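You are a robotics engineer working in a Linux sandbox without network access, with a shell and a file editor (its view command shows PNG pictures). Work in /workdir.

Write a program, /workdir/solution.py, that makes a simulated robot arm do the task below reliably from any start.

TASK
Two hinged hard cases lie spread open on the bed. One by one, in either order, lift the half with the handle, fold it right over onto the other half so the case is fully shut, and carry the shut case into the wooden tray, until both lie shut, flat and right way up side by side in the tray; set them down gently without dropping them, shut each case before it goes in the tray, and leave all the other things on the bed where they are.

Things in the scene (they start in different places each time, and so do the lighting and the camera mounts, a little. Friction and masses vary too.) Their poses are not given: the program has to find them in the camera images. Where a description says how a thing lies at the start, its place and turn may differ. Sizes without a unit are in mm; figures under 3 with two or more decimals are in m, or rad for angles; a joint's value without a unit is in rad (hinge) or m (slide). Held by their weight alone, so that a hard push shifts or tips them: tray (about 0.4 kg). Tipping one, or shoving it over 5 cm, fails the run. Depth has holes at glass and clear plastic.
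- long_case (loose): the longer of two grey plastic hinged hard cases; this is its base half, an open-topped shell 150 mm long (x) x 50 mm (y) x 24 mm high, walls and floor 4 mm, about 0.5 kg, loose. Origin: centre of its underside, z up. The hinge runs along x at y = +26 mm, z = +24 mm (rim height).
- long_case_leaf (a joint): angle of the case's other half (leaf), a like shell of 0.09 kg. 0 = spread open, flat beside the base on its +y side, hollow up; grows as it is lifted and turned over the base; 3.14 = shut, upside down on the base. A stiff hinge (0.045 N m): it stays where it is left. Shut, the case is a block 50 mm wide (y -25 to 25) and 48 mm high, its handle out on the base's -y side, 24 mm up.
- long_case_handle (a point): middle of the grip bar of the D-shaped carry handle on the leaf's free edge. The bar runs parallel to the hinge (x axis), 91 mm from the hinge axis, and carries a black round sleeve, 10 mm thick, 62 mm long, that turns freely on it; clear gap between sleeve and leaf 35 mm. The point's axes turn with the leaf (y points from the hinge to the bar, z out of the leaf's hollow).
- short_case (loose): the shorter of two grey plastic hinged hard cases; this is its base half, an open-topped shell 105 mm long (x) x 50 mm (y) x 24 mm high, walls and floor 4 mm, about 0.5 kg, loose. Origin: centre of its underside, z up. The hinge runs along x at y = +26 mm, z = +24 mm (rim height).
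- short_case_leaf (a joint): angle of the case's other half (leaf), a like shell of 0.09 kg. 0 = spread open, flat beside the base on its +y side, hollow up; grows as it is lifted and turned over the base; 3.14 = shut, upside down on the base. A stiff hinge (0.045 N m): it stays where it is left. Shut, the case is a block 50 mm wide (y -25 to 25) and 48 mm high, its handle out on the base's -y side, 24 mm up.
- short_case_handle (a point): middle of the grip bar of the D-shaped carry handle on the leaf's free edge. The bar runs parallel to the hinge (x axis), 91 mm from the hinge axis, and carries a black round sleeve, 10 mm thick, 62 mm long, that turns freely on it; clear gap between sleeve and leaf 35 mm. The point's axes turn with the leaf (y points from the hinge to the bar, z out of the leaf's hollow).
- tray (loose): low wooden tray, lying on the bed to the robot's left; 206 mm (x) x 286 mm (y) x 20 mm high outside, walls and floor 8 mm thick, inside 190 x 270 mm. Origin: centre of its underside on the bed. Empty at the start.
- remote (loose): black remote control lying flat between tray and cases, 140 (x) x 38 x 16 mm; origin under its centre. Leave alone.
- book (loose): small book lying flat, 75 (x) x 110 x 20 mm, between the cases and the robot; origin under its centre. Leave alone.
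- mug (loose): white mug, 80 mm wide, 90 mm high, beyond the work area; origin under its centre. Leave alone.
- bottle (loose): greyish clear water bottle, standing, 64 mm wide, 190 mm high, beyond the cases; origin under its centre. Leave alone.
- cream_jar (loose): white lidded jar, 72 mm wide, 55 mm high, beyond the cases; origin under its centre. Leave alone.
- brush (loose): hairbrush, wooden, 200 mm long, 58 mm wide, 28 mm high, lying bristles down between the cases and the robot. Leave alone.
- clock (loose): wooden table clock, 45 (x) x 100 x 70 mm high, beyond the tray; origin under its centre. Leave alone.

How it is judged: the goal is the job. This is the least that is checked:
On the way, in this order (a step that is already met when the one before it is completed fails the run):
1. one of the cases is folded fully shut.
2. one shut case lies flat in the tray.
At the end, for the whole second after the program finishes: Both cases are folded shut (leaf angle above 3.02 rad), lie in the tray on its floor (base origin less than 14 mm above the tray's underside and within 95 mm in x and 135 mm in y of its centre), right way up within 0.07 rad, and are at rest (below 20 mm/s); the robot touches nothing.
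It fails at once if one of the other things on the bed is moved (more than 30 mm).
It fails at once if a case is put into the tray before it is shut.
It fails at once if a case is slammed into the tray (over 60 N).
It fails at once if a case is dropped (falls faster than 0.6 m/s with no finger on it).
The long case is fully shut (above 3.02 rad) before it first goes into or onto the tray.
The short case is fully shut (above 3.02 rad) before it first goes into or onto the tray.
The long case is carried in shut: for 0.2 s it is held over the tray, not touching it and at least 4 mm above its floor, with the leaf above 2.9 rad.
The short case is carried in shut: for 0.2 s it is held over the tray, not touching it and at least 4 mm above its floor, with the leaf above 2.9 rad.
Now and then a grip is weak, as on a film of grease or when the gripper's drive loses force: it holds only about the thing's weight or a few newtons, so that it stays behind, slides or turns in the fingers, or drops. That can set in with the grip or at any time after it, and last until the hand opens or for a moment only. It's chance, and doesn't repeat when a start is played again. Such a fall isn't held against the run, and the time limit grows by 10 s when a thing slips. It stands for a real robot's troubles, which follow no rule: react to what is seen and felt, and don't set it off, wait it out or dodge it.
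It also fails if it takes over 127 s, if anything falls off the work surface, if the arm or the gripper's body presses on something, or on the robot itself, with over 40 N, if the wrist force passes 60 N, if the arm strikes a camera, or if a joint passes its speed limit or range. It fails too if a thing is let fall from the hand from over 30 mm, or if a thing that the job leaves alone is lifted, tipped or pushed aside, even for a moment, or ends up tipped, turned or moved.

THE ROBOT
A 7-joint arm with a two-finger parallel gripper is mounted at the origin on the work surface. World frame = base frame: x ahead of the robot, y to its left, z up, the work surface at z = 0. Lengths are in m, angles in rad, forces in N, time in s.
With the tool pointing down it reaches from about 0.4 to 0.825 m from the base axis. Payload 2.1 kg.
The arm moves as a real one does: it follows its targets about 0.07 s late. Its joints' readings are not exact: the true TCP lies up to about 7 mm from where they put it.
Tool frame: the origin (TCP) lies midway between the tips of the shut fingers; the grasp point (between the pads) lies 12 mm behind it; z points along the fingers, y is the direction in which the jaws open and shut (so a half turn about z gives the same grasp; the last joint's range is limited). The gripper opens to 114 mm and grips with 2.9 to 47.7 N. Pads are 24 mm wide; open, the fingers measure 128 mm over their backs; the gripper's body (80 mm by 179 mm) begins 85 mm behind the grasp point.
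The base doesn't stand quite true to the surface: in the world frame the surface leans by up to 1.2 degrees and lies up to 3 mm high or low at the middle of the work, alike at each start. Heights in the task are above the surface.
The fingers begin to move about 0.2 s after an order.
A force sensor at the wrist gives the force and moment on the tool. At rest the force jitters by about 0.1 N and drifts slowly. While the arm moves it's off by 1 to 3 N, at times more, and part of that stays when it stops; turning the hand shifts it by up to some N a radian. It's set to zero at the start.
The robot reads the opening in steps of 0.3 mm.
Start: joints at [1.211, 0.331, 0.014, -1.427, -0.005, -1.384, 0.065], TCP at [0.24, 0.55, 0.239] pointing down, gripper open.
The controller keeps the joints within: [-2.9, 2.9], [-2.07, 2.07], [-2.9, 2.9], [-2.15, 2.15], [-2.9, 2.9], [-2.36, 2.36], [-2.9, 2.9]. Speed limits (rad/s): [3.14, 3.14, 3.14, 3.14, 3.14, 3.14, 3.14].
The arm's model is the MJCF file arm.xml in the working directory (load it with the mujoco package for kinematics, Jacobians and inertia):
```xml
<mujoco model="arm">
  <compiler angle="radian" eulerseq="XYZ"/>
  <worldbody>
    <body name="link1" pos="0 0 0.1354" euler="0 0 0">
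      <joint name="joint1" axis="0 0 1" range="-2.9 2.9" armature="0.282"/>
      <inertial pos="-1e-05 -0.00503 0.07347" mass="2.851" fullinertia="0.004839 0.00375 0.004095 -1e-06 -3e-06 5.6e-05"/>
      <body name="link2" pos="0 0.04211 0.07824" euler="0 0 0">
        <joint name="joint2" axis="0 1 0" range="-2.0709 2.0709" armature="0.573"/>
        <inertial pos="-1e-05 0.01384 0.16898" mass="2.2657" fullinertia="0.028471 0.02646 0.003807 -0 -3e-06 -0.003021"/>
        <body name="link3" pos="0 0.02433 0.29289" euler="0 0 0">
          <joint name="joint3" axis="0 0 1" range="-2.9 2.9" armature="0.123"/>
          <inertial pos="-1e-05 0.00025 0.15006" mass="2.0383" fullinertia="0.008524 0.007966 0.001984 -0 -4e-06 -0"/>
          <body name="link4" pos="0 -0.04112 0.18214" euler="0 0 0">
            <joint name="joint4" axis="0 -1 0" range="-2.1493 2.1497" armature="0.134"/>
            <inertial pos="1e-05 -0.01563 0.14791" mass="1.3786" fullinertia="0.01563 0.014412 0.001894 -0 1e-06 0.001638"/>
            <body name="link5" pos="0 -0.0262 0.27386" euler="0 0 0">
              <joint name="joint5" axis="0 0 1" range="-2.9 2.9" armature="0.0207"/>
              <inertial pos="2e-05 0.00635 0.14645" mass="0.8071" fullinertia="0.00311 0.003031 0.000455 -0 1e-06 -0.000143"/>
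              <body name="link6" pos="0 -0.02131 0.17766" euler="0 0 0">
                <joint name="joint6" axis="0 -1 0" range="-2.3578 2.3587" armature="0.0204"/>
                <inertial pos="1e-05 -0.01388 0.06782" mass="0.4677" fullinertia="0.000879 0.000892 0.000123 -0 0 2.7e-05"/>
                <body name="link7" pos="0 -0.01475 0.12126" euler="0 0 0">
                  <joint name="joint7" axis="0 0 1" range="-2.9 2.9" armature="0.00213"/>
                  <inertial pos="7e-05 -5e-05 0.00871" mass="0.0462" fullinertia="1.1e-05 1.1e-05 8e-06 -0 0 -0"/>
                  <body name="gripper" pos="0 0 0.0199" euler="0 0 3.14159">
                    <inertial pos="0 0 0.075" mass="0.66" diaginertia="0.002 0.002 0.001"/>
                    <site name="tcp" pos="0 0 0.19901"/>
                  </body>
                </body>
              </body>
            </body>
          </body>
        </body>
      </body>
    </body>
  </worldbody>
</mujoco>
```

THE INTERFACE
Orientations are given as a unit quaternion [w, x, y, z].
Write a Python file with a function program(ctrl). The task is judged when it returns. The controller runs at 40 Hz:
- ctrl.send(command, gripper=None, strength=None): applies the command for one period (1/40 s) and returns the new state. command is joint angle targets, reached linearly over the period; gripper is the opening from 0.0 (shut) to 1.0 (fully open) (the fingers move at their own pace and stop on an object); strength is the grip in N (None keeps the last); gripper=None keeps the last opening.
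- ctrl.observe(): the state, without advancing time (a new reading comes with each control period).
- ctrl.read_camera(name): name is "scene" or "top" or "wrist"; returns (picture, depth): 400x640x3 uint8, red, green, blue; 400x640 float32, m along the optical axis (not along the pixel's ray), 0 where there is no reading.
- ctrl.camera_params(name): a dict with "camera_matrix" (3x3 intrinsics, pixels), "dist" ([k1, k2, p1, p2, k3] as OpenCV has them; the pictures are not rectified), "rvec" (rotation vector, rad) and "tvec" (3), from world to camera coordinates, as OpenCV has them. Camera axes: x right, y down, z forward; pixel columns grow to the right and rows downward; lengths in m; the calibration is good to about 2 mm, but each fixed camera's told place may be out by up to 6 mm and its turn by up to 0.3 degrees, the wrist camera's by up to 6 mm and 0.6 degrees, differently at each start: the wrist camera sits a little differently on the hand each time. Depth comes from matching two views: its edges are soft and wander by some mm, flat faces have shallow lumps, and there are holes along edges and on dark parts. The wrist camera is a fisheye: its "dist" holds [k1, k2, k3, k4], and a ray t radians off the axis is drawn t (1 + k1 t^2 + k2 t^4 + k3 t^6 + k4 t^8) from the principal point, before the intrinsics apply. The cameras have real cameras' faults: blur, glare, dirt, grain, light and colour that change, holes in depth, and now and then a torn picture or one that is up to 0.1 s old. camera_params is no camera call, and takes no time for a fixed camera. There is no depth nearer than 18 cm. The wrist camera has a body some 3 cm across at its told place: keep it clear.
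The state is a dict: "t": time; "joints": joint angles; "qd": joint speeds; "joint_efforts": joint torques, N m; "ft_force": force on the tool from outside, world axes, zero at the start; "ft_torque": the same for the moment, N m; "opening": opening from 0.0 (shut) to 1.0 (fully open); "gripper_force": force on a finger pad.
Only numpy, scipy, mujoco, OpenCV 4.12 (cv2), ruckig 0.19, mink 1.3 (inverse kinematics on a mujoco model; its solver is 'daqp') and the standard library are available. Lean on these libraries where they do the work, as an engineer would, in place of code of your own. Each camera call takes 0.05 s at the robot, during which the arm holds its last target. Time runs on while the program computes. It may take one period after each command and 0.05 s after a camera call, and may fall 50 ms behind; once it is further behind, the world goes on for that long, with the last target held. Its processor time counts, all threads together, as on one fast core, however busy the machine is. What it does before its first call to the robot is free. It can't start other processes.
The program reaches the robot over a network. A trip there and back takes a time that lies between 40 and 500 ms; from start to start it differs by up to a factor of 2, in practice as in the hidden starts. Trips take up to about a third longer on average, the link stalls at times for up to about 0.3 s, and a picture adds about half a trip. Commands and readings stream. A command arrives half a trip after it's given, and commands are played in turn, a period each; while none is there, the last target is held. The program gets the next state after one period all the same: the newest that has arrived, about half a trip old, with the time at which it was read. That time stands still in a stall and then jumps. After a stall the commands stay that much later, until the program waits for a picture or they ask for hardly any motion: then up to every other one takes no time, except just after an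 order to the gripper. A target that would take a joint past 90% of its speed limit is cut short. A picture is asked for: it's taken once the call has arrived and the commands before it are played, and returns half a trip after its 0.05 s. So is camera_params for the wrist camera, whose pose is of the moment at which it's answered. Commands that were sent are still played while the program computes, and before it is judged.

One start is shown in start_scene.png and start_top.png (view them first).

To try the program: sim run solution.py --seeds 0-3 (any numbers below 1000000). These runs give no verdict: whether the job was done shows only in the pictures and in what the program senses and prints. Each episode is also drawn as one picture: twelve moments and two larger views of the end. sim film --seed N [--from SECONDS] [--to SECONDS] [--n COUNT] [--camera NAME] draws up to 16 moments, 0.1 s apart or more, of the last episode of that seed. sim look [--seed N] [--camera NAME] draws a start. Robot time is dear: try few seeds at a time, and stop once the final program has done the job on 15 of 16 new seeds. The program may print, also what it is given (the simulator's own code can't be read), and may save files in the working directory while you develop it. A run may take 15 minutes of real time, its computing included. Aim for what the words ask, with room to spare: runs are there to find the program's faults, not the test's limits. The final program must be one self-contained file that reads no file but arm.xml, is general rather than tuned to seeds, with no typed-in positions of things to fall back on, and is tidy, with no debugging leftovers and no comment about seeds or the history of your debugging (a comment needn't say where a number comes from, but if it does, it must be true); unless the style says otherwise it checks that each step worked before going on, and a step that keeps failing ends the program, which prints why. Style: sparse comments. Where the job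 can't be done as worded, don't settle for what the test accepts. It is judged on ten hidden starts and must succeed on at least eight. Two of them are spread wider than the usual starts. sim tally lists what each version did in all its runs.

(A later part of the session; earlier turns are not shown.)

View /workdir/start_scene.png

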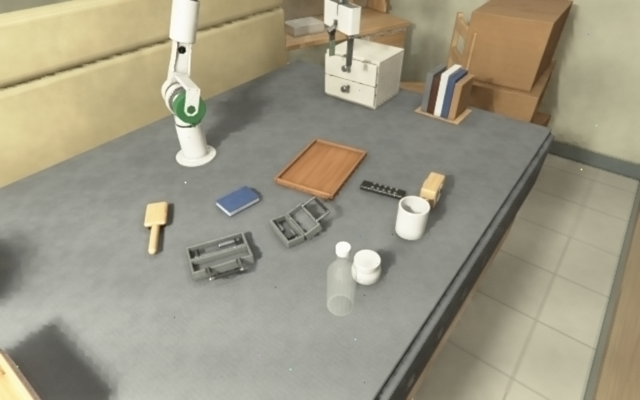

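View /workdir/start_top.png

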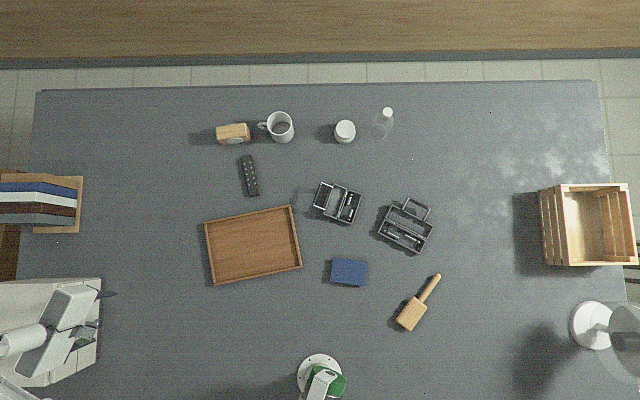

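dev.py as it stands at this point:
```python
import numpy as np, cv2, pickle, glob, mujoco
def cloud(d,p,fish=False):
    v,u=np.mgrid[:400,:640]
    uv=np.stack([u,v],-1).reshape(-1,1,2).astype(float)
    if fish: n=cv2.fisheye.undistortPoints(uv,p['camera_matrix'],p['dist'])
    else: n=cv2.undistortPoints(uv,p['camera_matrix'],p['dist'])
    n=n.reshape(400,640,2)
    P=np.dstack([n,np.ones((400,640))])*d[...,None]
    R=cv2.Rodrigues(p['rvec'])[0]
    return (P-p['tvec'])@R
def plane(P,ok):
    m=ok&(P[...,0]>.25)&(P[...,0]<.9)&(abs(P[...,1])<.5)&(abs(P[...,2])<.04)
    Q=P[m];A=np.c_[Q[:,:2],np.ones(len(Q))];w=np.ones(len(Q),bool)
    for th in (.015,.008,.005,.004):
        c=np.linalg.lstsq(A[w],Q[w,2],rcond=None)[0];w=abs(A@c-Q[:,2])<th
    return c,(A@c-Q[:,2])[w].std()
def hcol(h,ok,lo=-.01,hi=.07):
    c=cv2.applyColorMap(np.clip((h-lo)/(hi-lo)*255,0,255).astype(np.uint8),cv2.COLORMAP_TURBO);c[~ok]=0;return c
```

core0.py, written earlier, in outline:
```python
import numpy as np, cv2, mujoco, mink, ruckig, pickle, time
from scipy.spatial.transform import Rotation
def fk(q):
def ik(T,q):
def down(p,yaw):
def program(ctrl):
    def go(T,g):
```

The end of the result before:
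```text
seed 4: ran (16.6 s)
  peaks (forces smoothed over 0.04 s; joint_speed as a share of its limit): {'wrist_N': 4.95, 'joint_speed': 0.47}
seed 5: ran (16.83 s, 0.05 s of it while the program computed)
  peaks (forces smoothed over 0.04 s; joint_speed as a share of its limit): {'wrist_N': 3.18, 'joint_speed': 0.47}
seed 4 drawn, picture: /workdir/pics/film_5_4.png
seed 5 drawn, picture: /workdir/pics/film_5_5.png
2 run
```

```bash
cd /workdir; python -c "
from dev import *
import core0
np.set_printoptions(precision=4,suppress=True,linewidth=150)
for k,f in enumerate(sorted(glob.glob('data/w_*'))):
    log,st=pickle.load(open(f,'rb'));rows=[];sc=[]
    for i,(n,im,d,p,q,s) in enumerate(log):
        if n=='scene' and i>2: sc.append(im[0:330,130:400,::-1])
        if n!='wrist':continue
        T=core0.fk(s['joints']);Rc=cv2.Rodrigues(p['rvec'])[0]
        P=cloud(d,p,True);ok=(d>0)&(abs(P).max(-1)<2);c,sd=plane(P,ok) if i>2 else (np.zeros(3),0)
        print(i,T[:3,:3].T@(-Rc.T@p['tvec']-T[:3,3]),T[:3,3]-core0.fk(q)[:3,3],c,sd,s['opening'],s['ft_force'])
        h=P[...,2]-P[...,0]*c[0]-P[...,1]*c[1]-c[2]
        if i in (4,6,8,9):rows.append(np.vstack([im[...,::-1][60:300,200:440],hcol(h,ok,-.01,.14)[60:300,200:440]]))
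    cv2.imwrite(f'm{k}.png',cv2.resize(np.hstack(rows),None,fx=2,fy=2,interpolation=cv2.INTER_NEAREST))
cv2.imwrite('m.png',cv2.resize(np.hstack(sc),None,fx=1.8,fy=1.8,interpolation=cv2.INTER_CUBIC))
"
```

View /workdir/m0.png

View /workdir/m1.png

View /workdir/pics/film_5_5.png

View /workdir/m.png

```text
2 [ 0.0791  0.0049 -0.1789] [-0.0002  0.0001  0.    ] [0. 0. 0.] 0 0.9995596265633258 [-0.2677 -0.5863  0.0465]
3 [ 0.0791  0.005  -0.1788] [-0.0001  0.0004  0.0001] [ 0.0008 -0.0022 -0.0007] 0.001246277603551347 0.9995596265633258 [ 0.9117 -0.3435 -0.1825]
4 [ 0.0791  0.0049 -0.1789] [ 0.0003  0.0009 -0.0001] [-0.0006 -0.0034  0.0007] 0.001334446244285913 0.9995596265633258 [ 1.5668 -0.3532 -0.3643]
6 [ 0.0791  0.0049 -0.1789] [0.0003 0.0008 0.    ] [ 0.0006 -0.0032 -0.0006] 0.0011791723972895919 0.35112735599788625 [ 1.3634 -0.5992 -0.3001]
8 [ 0.0791  0.0049 -0.1789] [0.0003 0.0008 0.    ] [ 0.0018 -0.004  -0.0016] 0.0010851393346050743 0.00512594680288885 [ 1.4282 -0.6177 -0.2885]
9 [ 0.0791  0.0049 -0.1789] [-0.0001 -0.0002 -0.    ] [ 0.0018 -0.0073 -0.0029] 0.0009090900137000786 0.9995596265633258 [ 1.0676 -1.2015 -0.1989]
11 [ 0.0791  0.0049 -0.1789] [-0.     -0.0001 -0.    ] [ 0.0016 -0.0075 -0.0028] 0.0009124412582496024 0.35112735599788625 [ 1.0333 -1.4561 -0.1596]
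2 [ 0.0791  0.0049 -0.1789] [-0.0002  0.0001  0.    ] [0. 0. 0.] 0 0.9995596265633258 [0.5698 0.1526 0.0267]
3 [ 0.0791  0.0049 -0.1789] [-0.0001  0.0002  0.    ] [-0.0069  0.0026  0.0013] 0.0014560033866662604 0.9995596265633258 [0.7583 1.5007 0.3473]
4 [ 0.0791  0.0049 -0.1789] [ 0.0005  0.     -0.0005] [-0.0006 -0.0036 -0.0026] 0.0010272975127073578 0.9995596265633258 [0.2594 1.34   0.0642]
6 [ 0.0791  0.0049 -0.1789] [ 0.0004 -0.0004  0.    ] [-0.0042 -0.0003  0.0001] 0.0012184261493296742 0.35112735599788625 [ 0.7151  1.0651 -0.1896]
8 [ 0.0791  0.0049 -0.1789] [ 0.0004 -0.0004  0.    ] [-0.0039 -0.0004 -0.0001] 0.001207444917485386 0.00512594680288885 [0.1418 1.2179 0.0147]
9 [ 0.0791  0.0049 -0.1789] [-0.0001 -0.0004 -0.    ] [ 0.0039 -0.0036 -0.0053] 0.0009035057547483455 0.9995596265633258 [ 1.7765  1.7892 -0.0146]
11 [ 0.0791  0.0049 -0.1789] [-0. -0. -0.] [ 0.0037 -0.0038 -0.0052] 0.0009075875409814142 0.35112735599788625 [1.5613 1.9662 0.2042]
```

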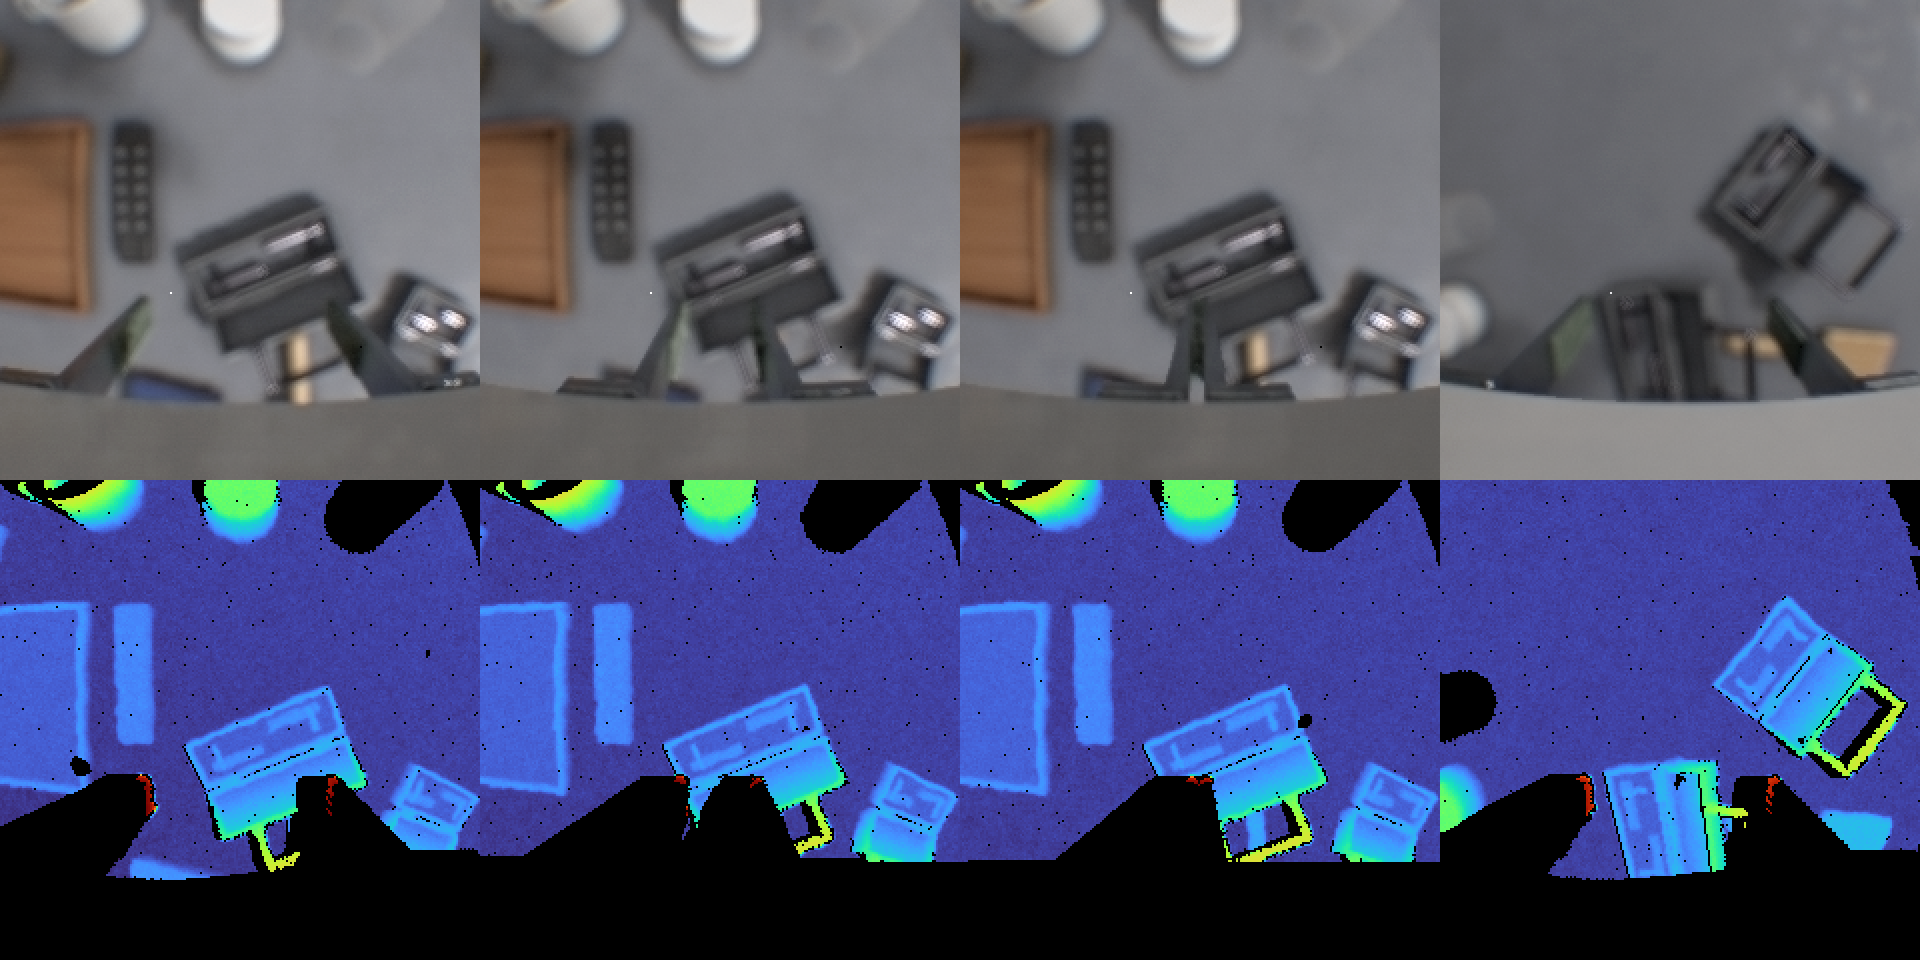

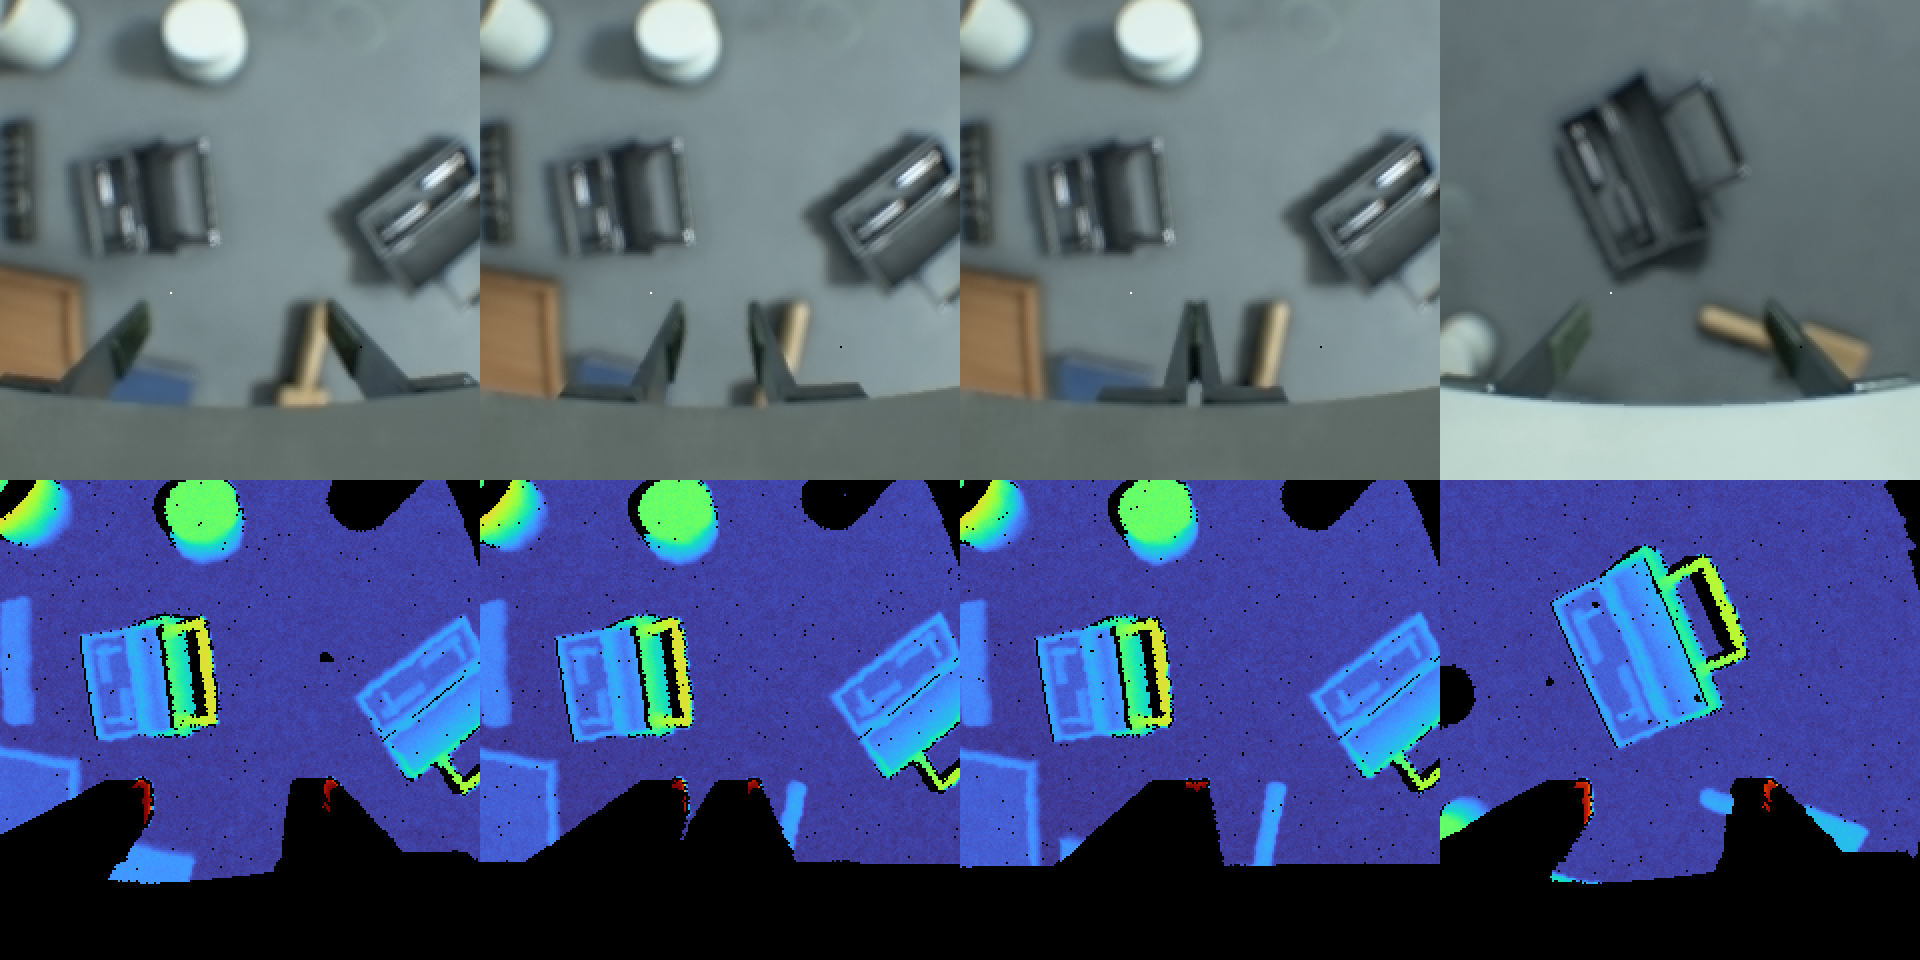

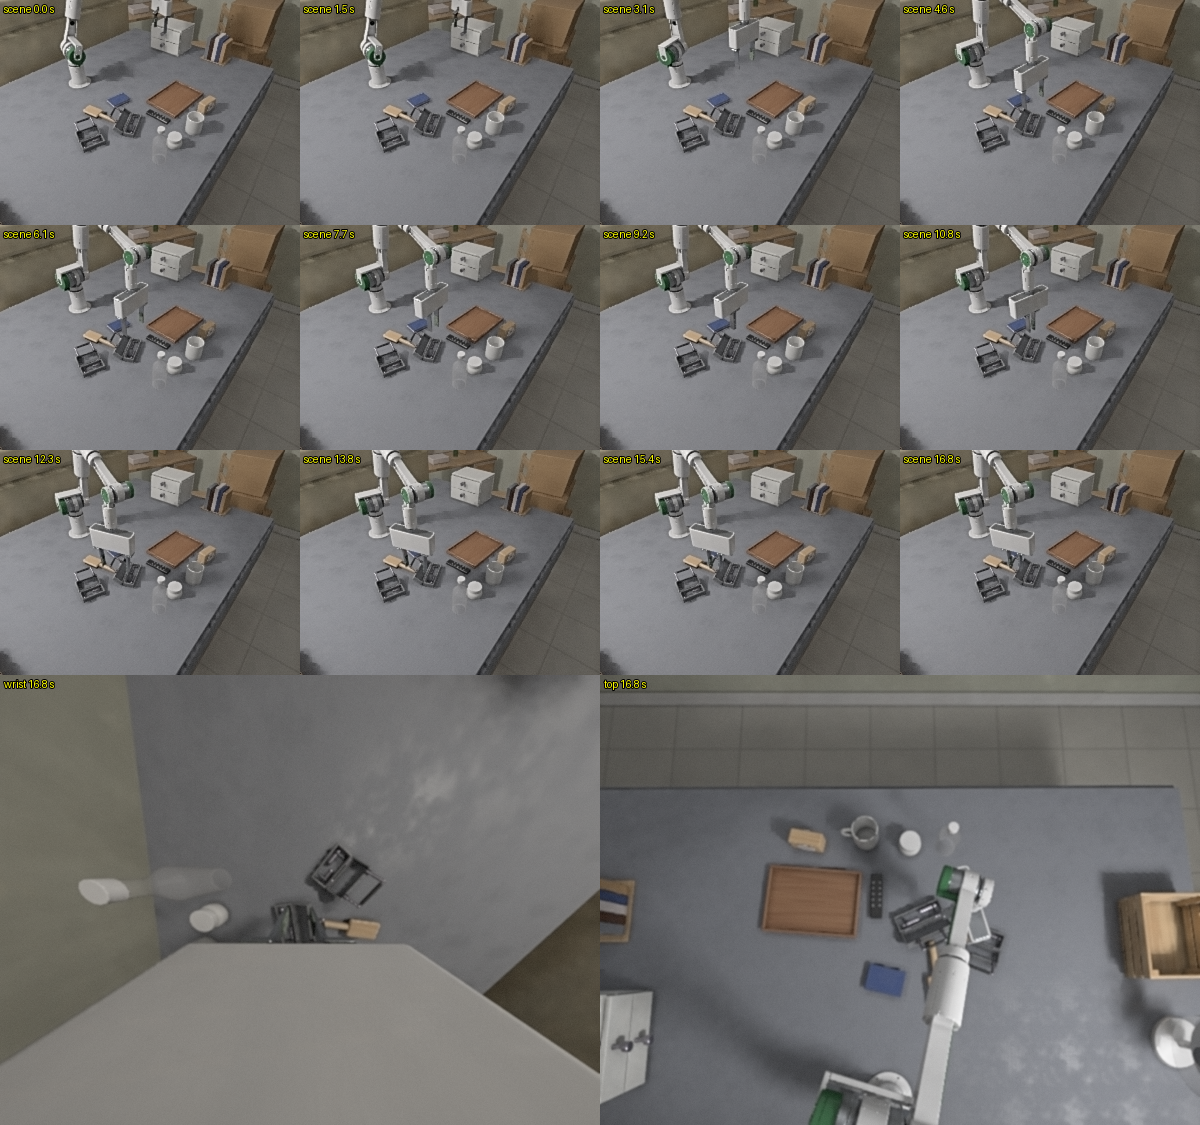

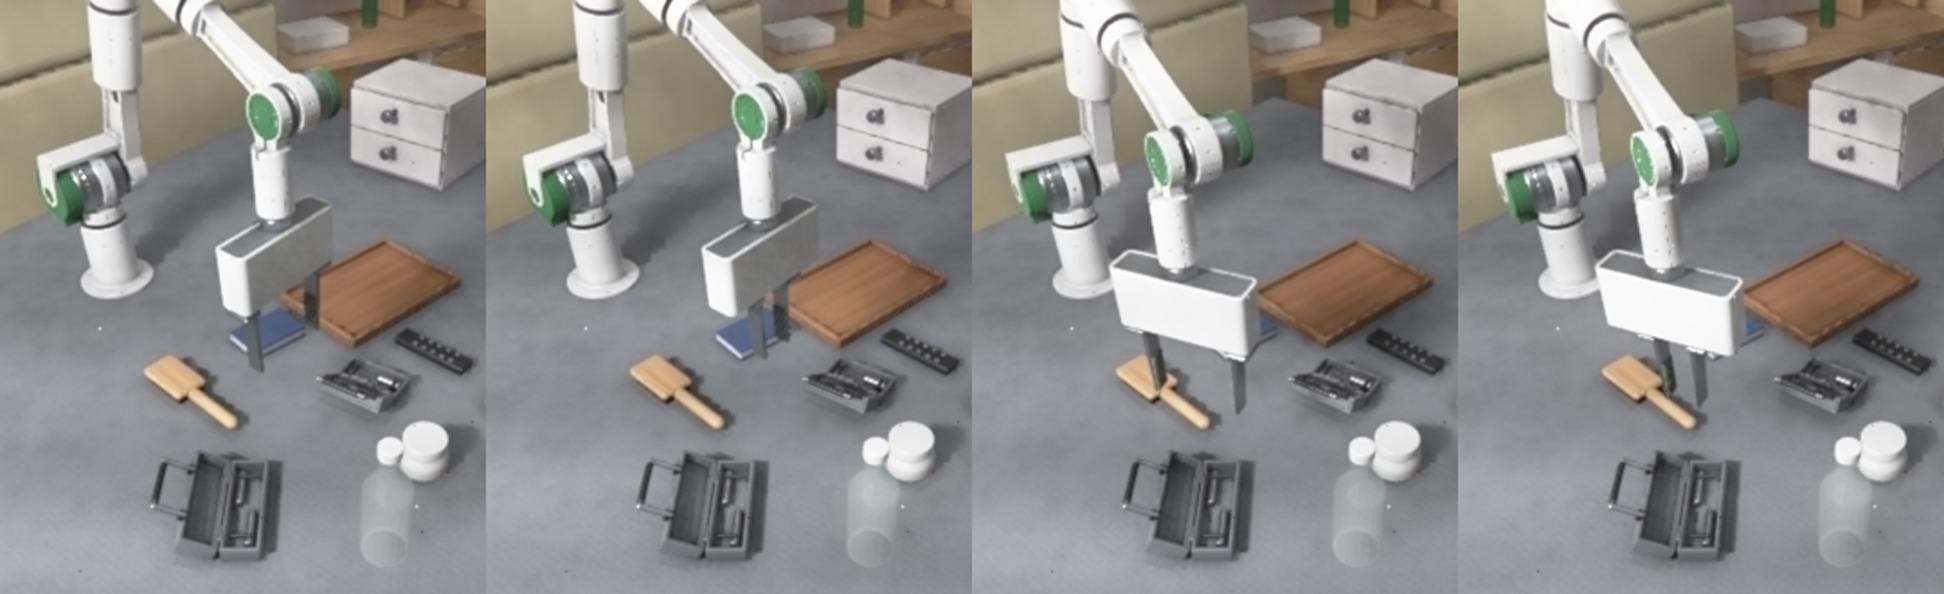

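```bash
cd /workdir; cat > p_head.py <<'E'
"""Fold two hinged cases shut by their handles and set them side by side in the tray."""
import itertools
from dataclasses import dataclass, replace

import cv2
import mink
import mujoco
import numpy as np
import ruckig
from scipy.interpolate import CubicSpline
from scipy.spatial.transform import Rotation, Slerp

cv2.setNumThreads(1)

DT = 0.025
LONG, SHORT = 0.150, 0.105
HINGE = np.array([0.0, 0.026, 0.024])
HANDLE_RADIUS = 0.091
TRAY_HALF = np.array([0.103, 0.143])
TRAY_FLOOR = 0.008
MAX_OPENING = 0.114
PAD_DEPTH = 0.012
WORK_LOW, WORK_HIGH = np.array([0.20, -0.56]), np.array([0.96, 0.56])
CELL = 0.004


class Failure(Exception):
    pass


def frame(position, yaw=0.0, roll=0.0, pitch=0.0):
    """Turn by yaw about z, then by roll and pitch about the new x and y."""
    T = np.eye(4)
    T[:3, :3] = Rotation.from_euler("ZXY", [yaw, roll, pitch]).as_matrix()
    T[:3, 3] = position
    return T


def to_world(T, points):
    return np.asarray(points) @ T[:3, :3].T + T[:3, 3]


def to_local(T, points):
    return (np.asarray(points) - T[:3, 3]) @ T[:3, :3]


def wrap(angle):
    return (angle + np.pi) % (2 * np.pi) - np.pi


def box_distance(points, boxes):
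    """Signed distance of each point to the nearest of some (low, high) boxes."""
    gap = np.maximum(boxes[:, None, 0] - points, points - boxes[:, None, 1])
    outside = np.sqrt((np.maximum(gap, 0) ** 2).sum(-1))
    return (outside + np.minimum(gap.max(-1), 0)).min(0)


def shell(half_x, y0, y1, z0, z1, wall, floor):
    return [[[-half_x, y0, z0], [half_x, y1, z0 + floor]],
            [[-half_x, y0, z0], [half_x, y0 + wall, z1]],
            [[-half_x, y1 - wall, z0], [half_x, y1, z1]],
            [[-half_x, y0, z0], [wall - half_x, y1, z1]],
            [[half_x - wall, y0, z0], [half_x, y1, z1]]]


@dataclass(frozen=True)
class Body:
    """Pose of a thing; z counts from the bed."""
    x: float
    y: float
    yaw: float
    z: float = 0.0
    roll: float = 0.0
    pitch: float = 0.0

    @property
    def pose(self):
        return frame([self.x, self.y, self.z], self.yaw, self.roll, self.pitch)

    def distance(self, points):
        return np.min([box_distance(to_local(T, points), boxes) for T, boxes in self.parts()], 0)

    def corners(self):
        pick = np.array(list(itertools.product((0, 1), repeat=3)))
        return np.vstack([to_world(T, boxes[:, pick, range(3)].reshape(-1, 3))
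                          for T, boxes in self.parts()])

    def cast(self, origin, rays):
        """Depth at which each ray meets the body, inf where it misses."""
        depth = np.full(rays.shape[1:], np.inf, np.float32)
        for T, boxes in self.parts():
            local = np.tensordot(T[:3, :3].T.astype(np.float32), rays, 1)
            inverse = 1 / (local + np.float32(1e-9))
            for low, high in (boxes - to_local(T, origin)).astype(np.float32):
                a, b = low[:, None, None] * inverse, high[:, None, None] * inverse
                enter, leave = np.minimum(a, b).max(0), np.maximum(a, b).min(0)
                np.minimum(depth, enter, out=depth, where=enter < leave)
        return depth


@dataclass(frozen=True)
class Tray(Body):
    def parts(self):
        hx, hy = TRAY_HALF
        return [(self.pose, np.array(shell(hx, -hy, hy, 0, 0.020, 0.008, TRAY_FLOOR)))]


@dataclass(frozen=True)
class Case(Body):
    length: float = LONG
    leaf: float = 0.0

    @property
    def leaf_pose(self):
        return self.pose @ frame(HINGE, roll=self.leaf)

    @property
    def handle(self):
        return to_world(self.leaf_pose, [0, HANDLE_RADIUS, 0])

    def parts(self):
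        half = self.length / 2
        base = shell(half, -0.025, 0.025, 0, 0.024, 0.004, 0.007)
        leaf = shell(half, 0.001, 0.051, -0.024, 0, 0.004, 0.004)
        leaf += [[[-0.039, 0.0865, -0.0045], [0.039, 0.0955, 0.0045]],
                 [[-0.039, 0.051, -0.003], [-0.033, 0.091, 0.003]],
                 [[0.033, 0.051, -0.003], [0.039, 0.091, 0.003]]]
        return [(self.pose, np.array(base)), (self.leaf_pose, np.array(leaf))]

E
cat > p_view.py <<'E'

class Lens:
    def __init__(self, params, fisheye):
        self.K, self.dist = np.array(params["camera_matrix"]), np.array(params["dist"])
        self.model = cv2.fisheye if fisheye else cv2
        self.fisheye = fisheye
        self.pose = np.eye(4)
        self.pose[:3, :3] = cv2.Rodrigues(np.array(params["rvec"]))[0].T
        self.pose[:3, 3] = -self.pose[:3, :3] @ params["tvec"]
        pixels = np.mgrid[:400, :640][::-1].reshape(2, -1).T.astype(float)
        flat = self.model.undistortPoints(pixels[:, None].copy(), self.K, self.dist)
        self.rays = np.dstack([flat.reshape(400, 640, 2), np.ones((400, 640))]).astype(np.float32)
        self.usable = np.hypot(self.rays[..., 0], self.rays[..., 1]) < 1.8

    def project(self, points):
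        pixels, _ = self.model.projectPoints(points[:, None].astype(float), np.zeros(3),
                                             np.zeros(3), self.K, self.dist)
        return pixels[:, 0]


class View:
    """One picture, sheared along z so that the bed is the plane z = 0."""

    def __init__(self, lens, pose, picture, depth):
        self.lens, self.picture, self.depth = lens, picture, depth
        self.valid = (depth > 0) & lens.usable
        self.plane = self.fit_bed(pose)
        level = np.eye(4)
        level[2] = [-self.plane[0], -self.plane[1], 1, -self.plane[2]]
        self.pose = level @ pose
        self.origin = self.pose[:3, 3]
        self.rays = lens.rays @ self.pose[:3, :3].T.astype(np.float32)
        self.points = self.rays * depth[..., None] + self.origin.astype(np.float32)

    def fit_bed(self, pose):
        sparse = np.s_[::3, ::3]
        points = to_world(pose, (self.lens.rays[sparse] * self.depth[sparse][..., None])[self.valid[sparse]])
        near = in_work_area(points) & (abs(points[:, 2]) < 0.03)
        if self.lens.fisheye:
            near &= np.linalg.norm(points[:, :2] - pose[:2, 3], axis=1) < 0.3
        if near.sum() < 300:
            raise Failure("the bed is not visible")
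        A, z = np.c_[points[near, :2], np.ones(near.sum())], points[near, 2]
        plane = np.array([0, 0, np.percentile(z, 30)])
        for band in (0.008, 0.005, 0.004, 0.003, 0.003):
            inliers = abs(A @ plane - z) < band
            plane = np.linalg.lstsq(A[inliers], z[inliers], rcond=None)[0]
        return plane

    def window(self, body, margin):
        corners = to_world(np.linalg.inv(self.pose), body.corners())
        corners[:, 2] = np.maximum(corners[:, 2], 0.05)
        pixels = self.lens.project(corners)
        pad = margin * self.lens.K[0, 0] / corners[:, 2].mean()
        u0, v0 = np.clip(pixels.min(0) - pad, 0, [630, 390]).astype(int)
        u1, v1 = np.clip(pixels.max(0) + pad, [u0 + 10, v0 + 10], [640, 400]).astype(int)
        return np.s_[v0:v1, u0:u1]


def in_work_area(points):
    return ((points[..., :2] > WORK_LOW) & (points[..., :2] < WORK_HIGH)).all(-1)

E
cat > t1.py <<'E'
exec(open('p_head.py').read());exec(open('p_view.py').read())
from dev import hcol
import glob,pickle,time
from scipy.optimize import minimize
log,st=pickle.load(open(sorted(glob.glob('data/w_*'))[1],'rb'))
def V(i):
    n,im,d,p,q,s=log[i];l=Lens(p,n=='wrist');return View(l,l.pose,im,d)
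rows=[]
for i,c0 in ((9,Case(.56,-.29,2.2,leaf=.4)),(6,Case(.6,-.03,3.3,leaf=.8,length=SHORT)),(0,Case(.56,-.29,2.2,leaf=.4)),(1,Case(.56,-.29,2.2,leaf=.4))):
    v=V(i)
    m=v.valid&(v.points[...,2]>.012)&(v.points[...,2]<.11)&(np.linalg.norm(v.points[...,:2]-c0.handle[:2]*.3-np.array([c0.x,c0.y])*.7,axis=-1)<.11)
    P=v.points[m];print(P.mean(0))
    best=min((minimize(lambda x:np.minimum(abs(replace(c0,x=x[0]/100,y=x[1]/100,yaw=x[2]/10,leaf=x[3]/10).distance(P[::3])),.02).mean(),[c0.x*100,c0.y*100,c0.yaw*10+dy,c0.leaf*10],method='Powell') for dy in (-5,0,5)),key=lambda r:r.fun)
    x=best.x;c=replace(c0,x=x[0]/100,y=x[1]/100,yaw=x[2]/10,leaf=x[3]/10);print(c,best.fun)
    w=v.window(c,.02);rays=np.ascontiguousarray(v.rays[w].transpose(2,0,1));t=time.time();d=np.minimum(c.cast(v.origin,rays),-v.origin[2]/rays[2]);print(time.time()-t,d.shape)
    h=d*rays[2]+v.origin[2]
    r=[v.picture[w][...,::-1],hcol(v.points[w][...,2],v.valid[w],0,.09),hcol(h,h>-1,0,.09),hcol(v.points[w][...,2]-h,v.valid[w],-.02,.02)]
    rows.append(np.hstack([cv2.resize(a,(400,360),interpolation=cv2.INTER_NEAREST) for a in r]))
cv2.imwrite('m.png',np.vstack(rows))
E
python t1.py
```

View /workdir/m.png

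```text
[ 0.56490415 -0.2982839   0.02883795]
Case(x=np.float64(0.6040691405626187), y=np.float64(-0.26822967110046914), yaw=np.float64(2.23626748958982), z=0.0, roll=0.0, pitch=0.0, length=0.15, leaf=np.float64(0.5582036584078733)) 0.00219889902162596
0.002600431442260742 (126, 122)
[ 0.60339874 -0.01230349  0.03657494]
Case(x=np.float64(0.5895932021597114), y=np.float64(0.04670680539343166), yaw=np.float64(3.2432151024788816), z=0.0, roll=0.0, pitch=0.0, length=0.105, leaf=np.float64(0.5875677882904815)) 0.003451495631786908
0.00113677978515625 (85, 92)
[ 0.55495584 -0.29846513  0.02355123]
Case(x=np.float64(0.5998032726666288), y=np.float64(-0.27213966171980963), yaw=np.float64(2.130889974281283), z=0.0, roll=0.0, pitch=0.0, length=0.15, leaf=np.float64(0.34612015620041603)) 0.005225080914214995
0.0008771419525146484 (65, 68)
[ 0.56177336 -0.29299802  0.02278562]
Case(x=np.float64(0.596190142691587), y=np.float64(-0.2629676528516245), yaw=np.float64(2.1738765776569315), z=0.0, roll=0.0, pitch=0.0, length=0.15, leaf=np.float64(0.4570449320802852)) 0.004117648329515371
0.0009982585906982422 (81, 86)
```

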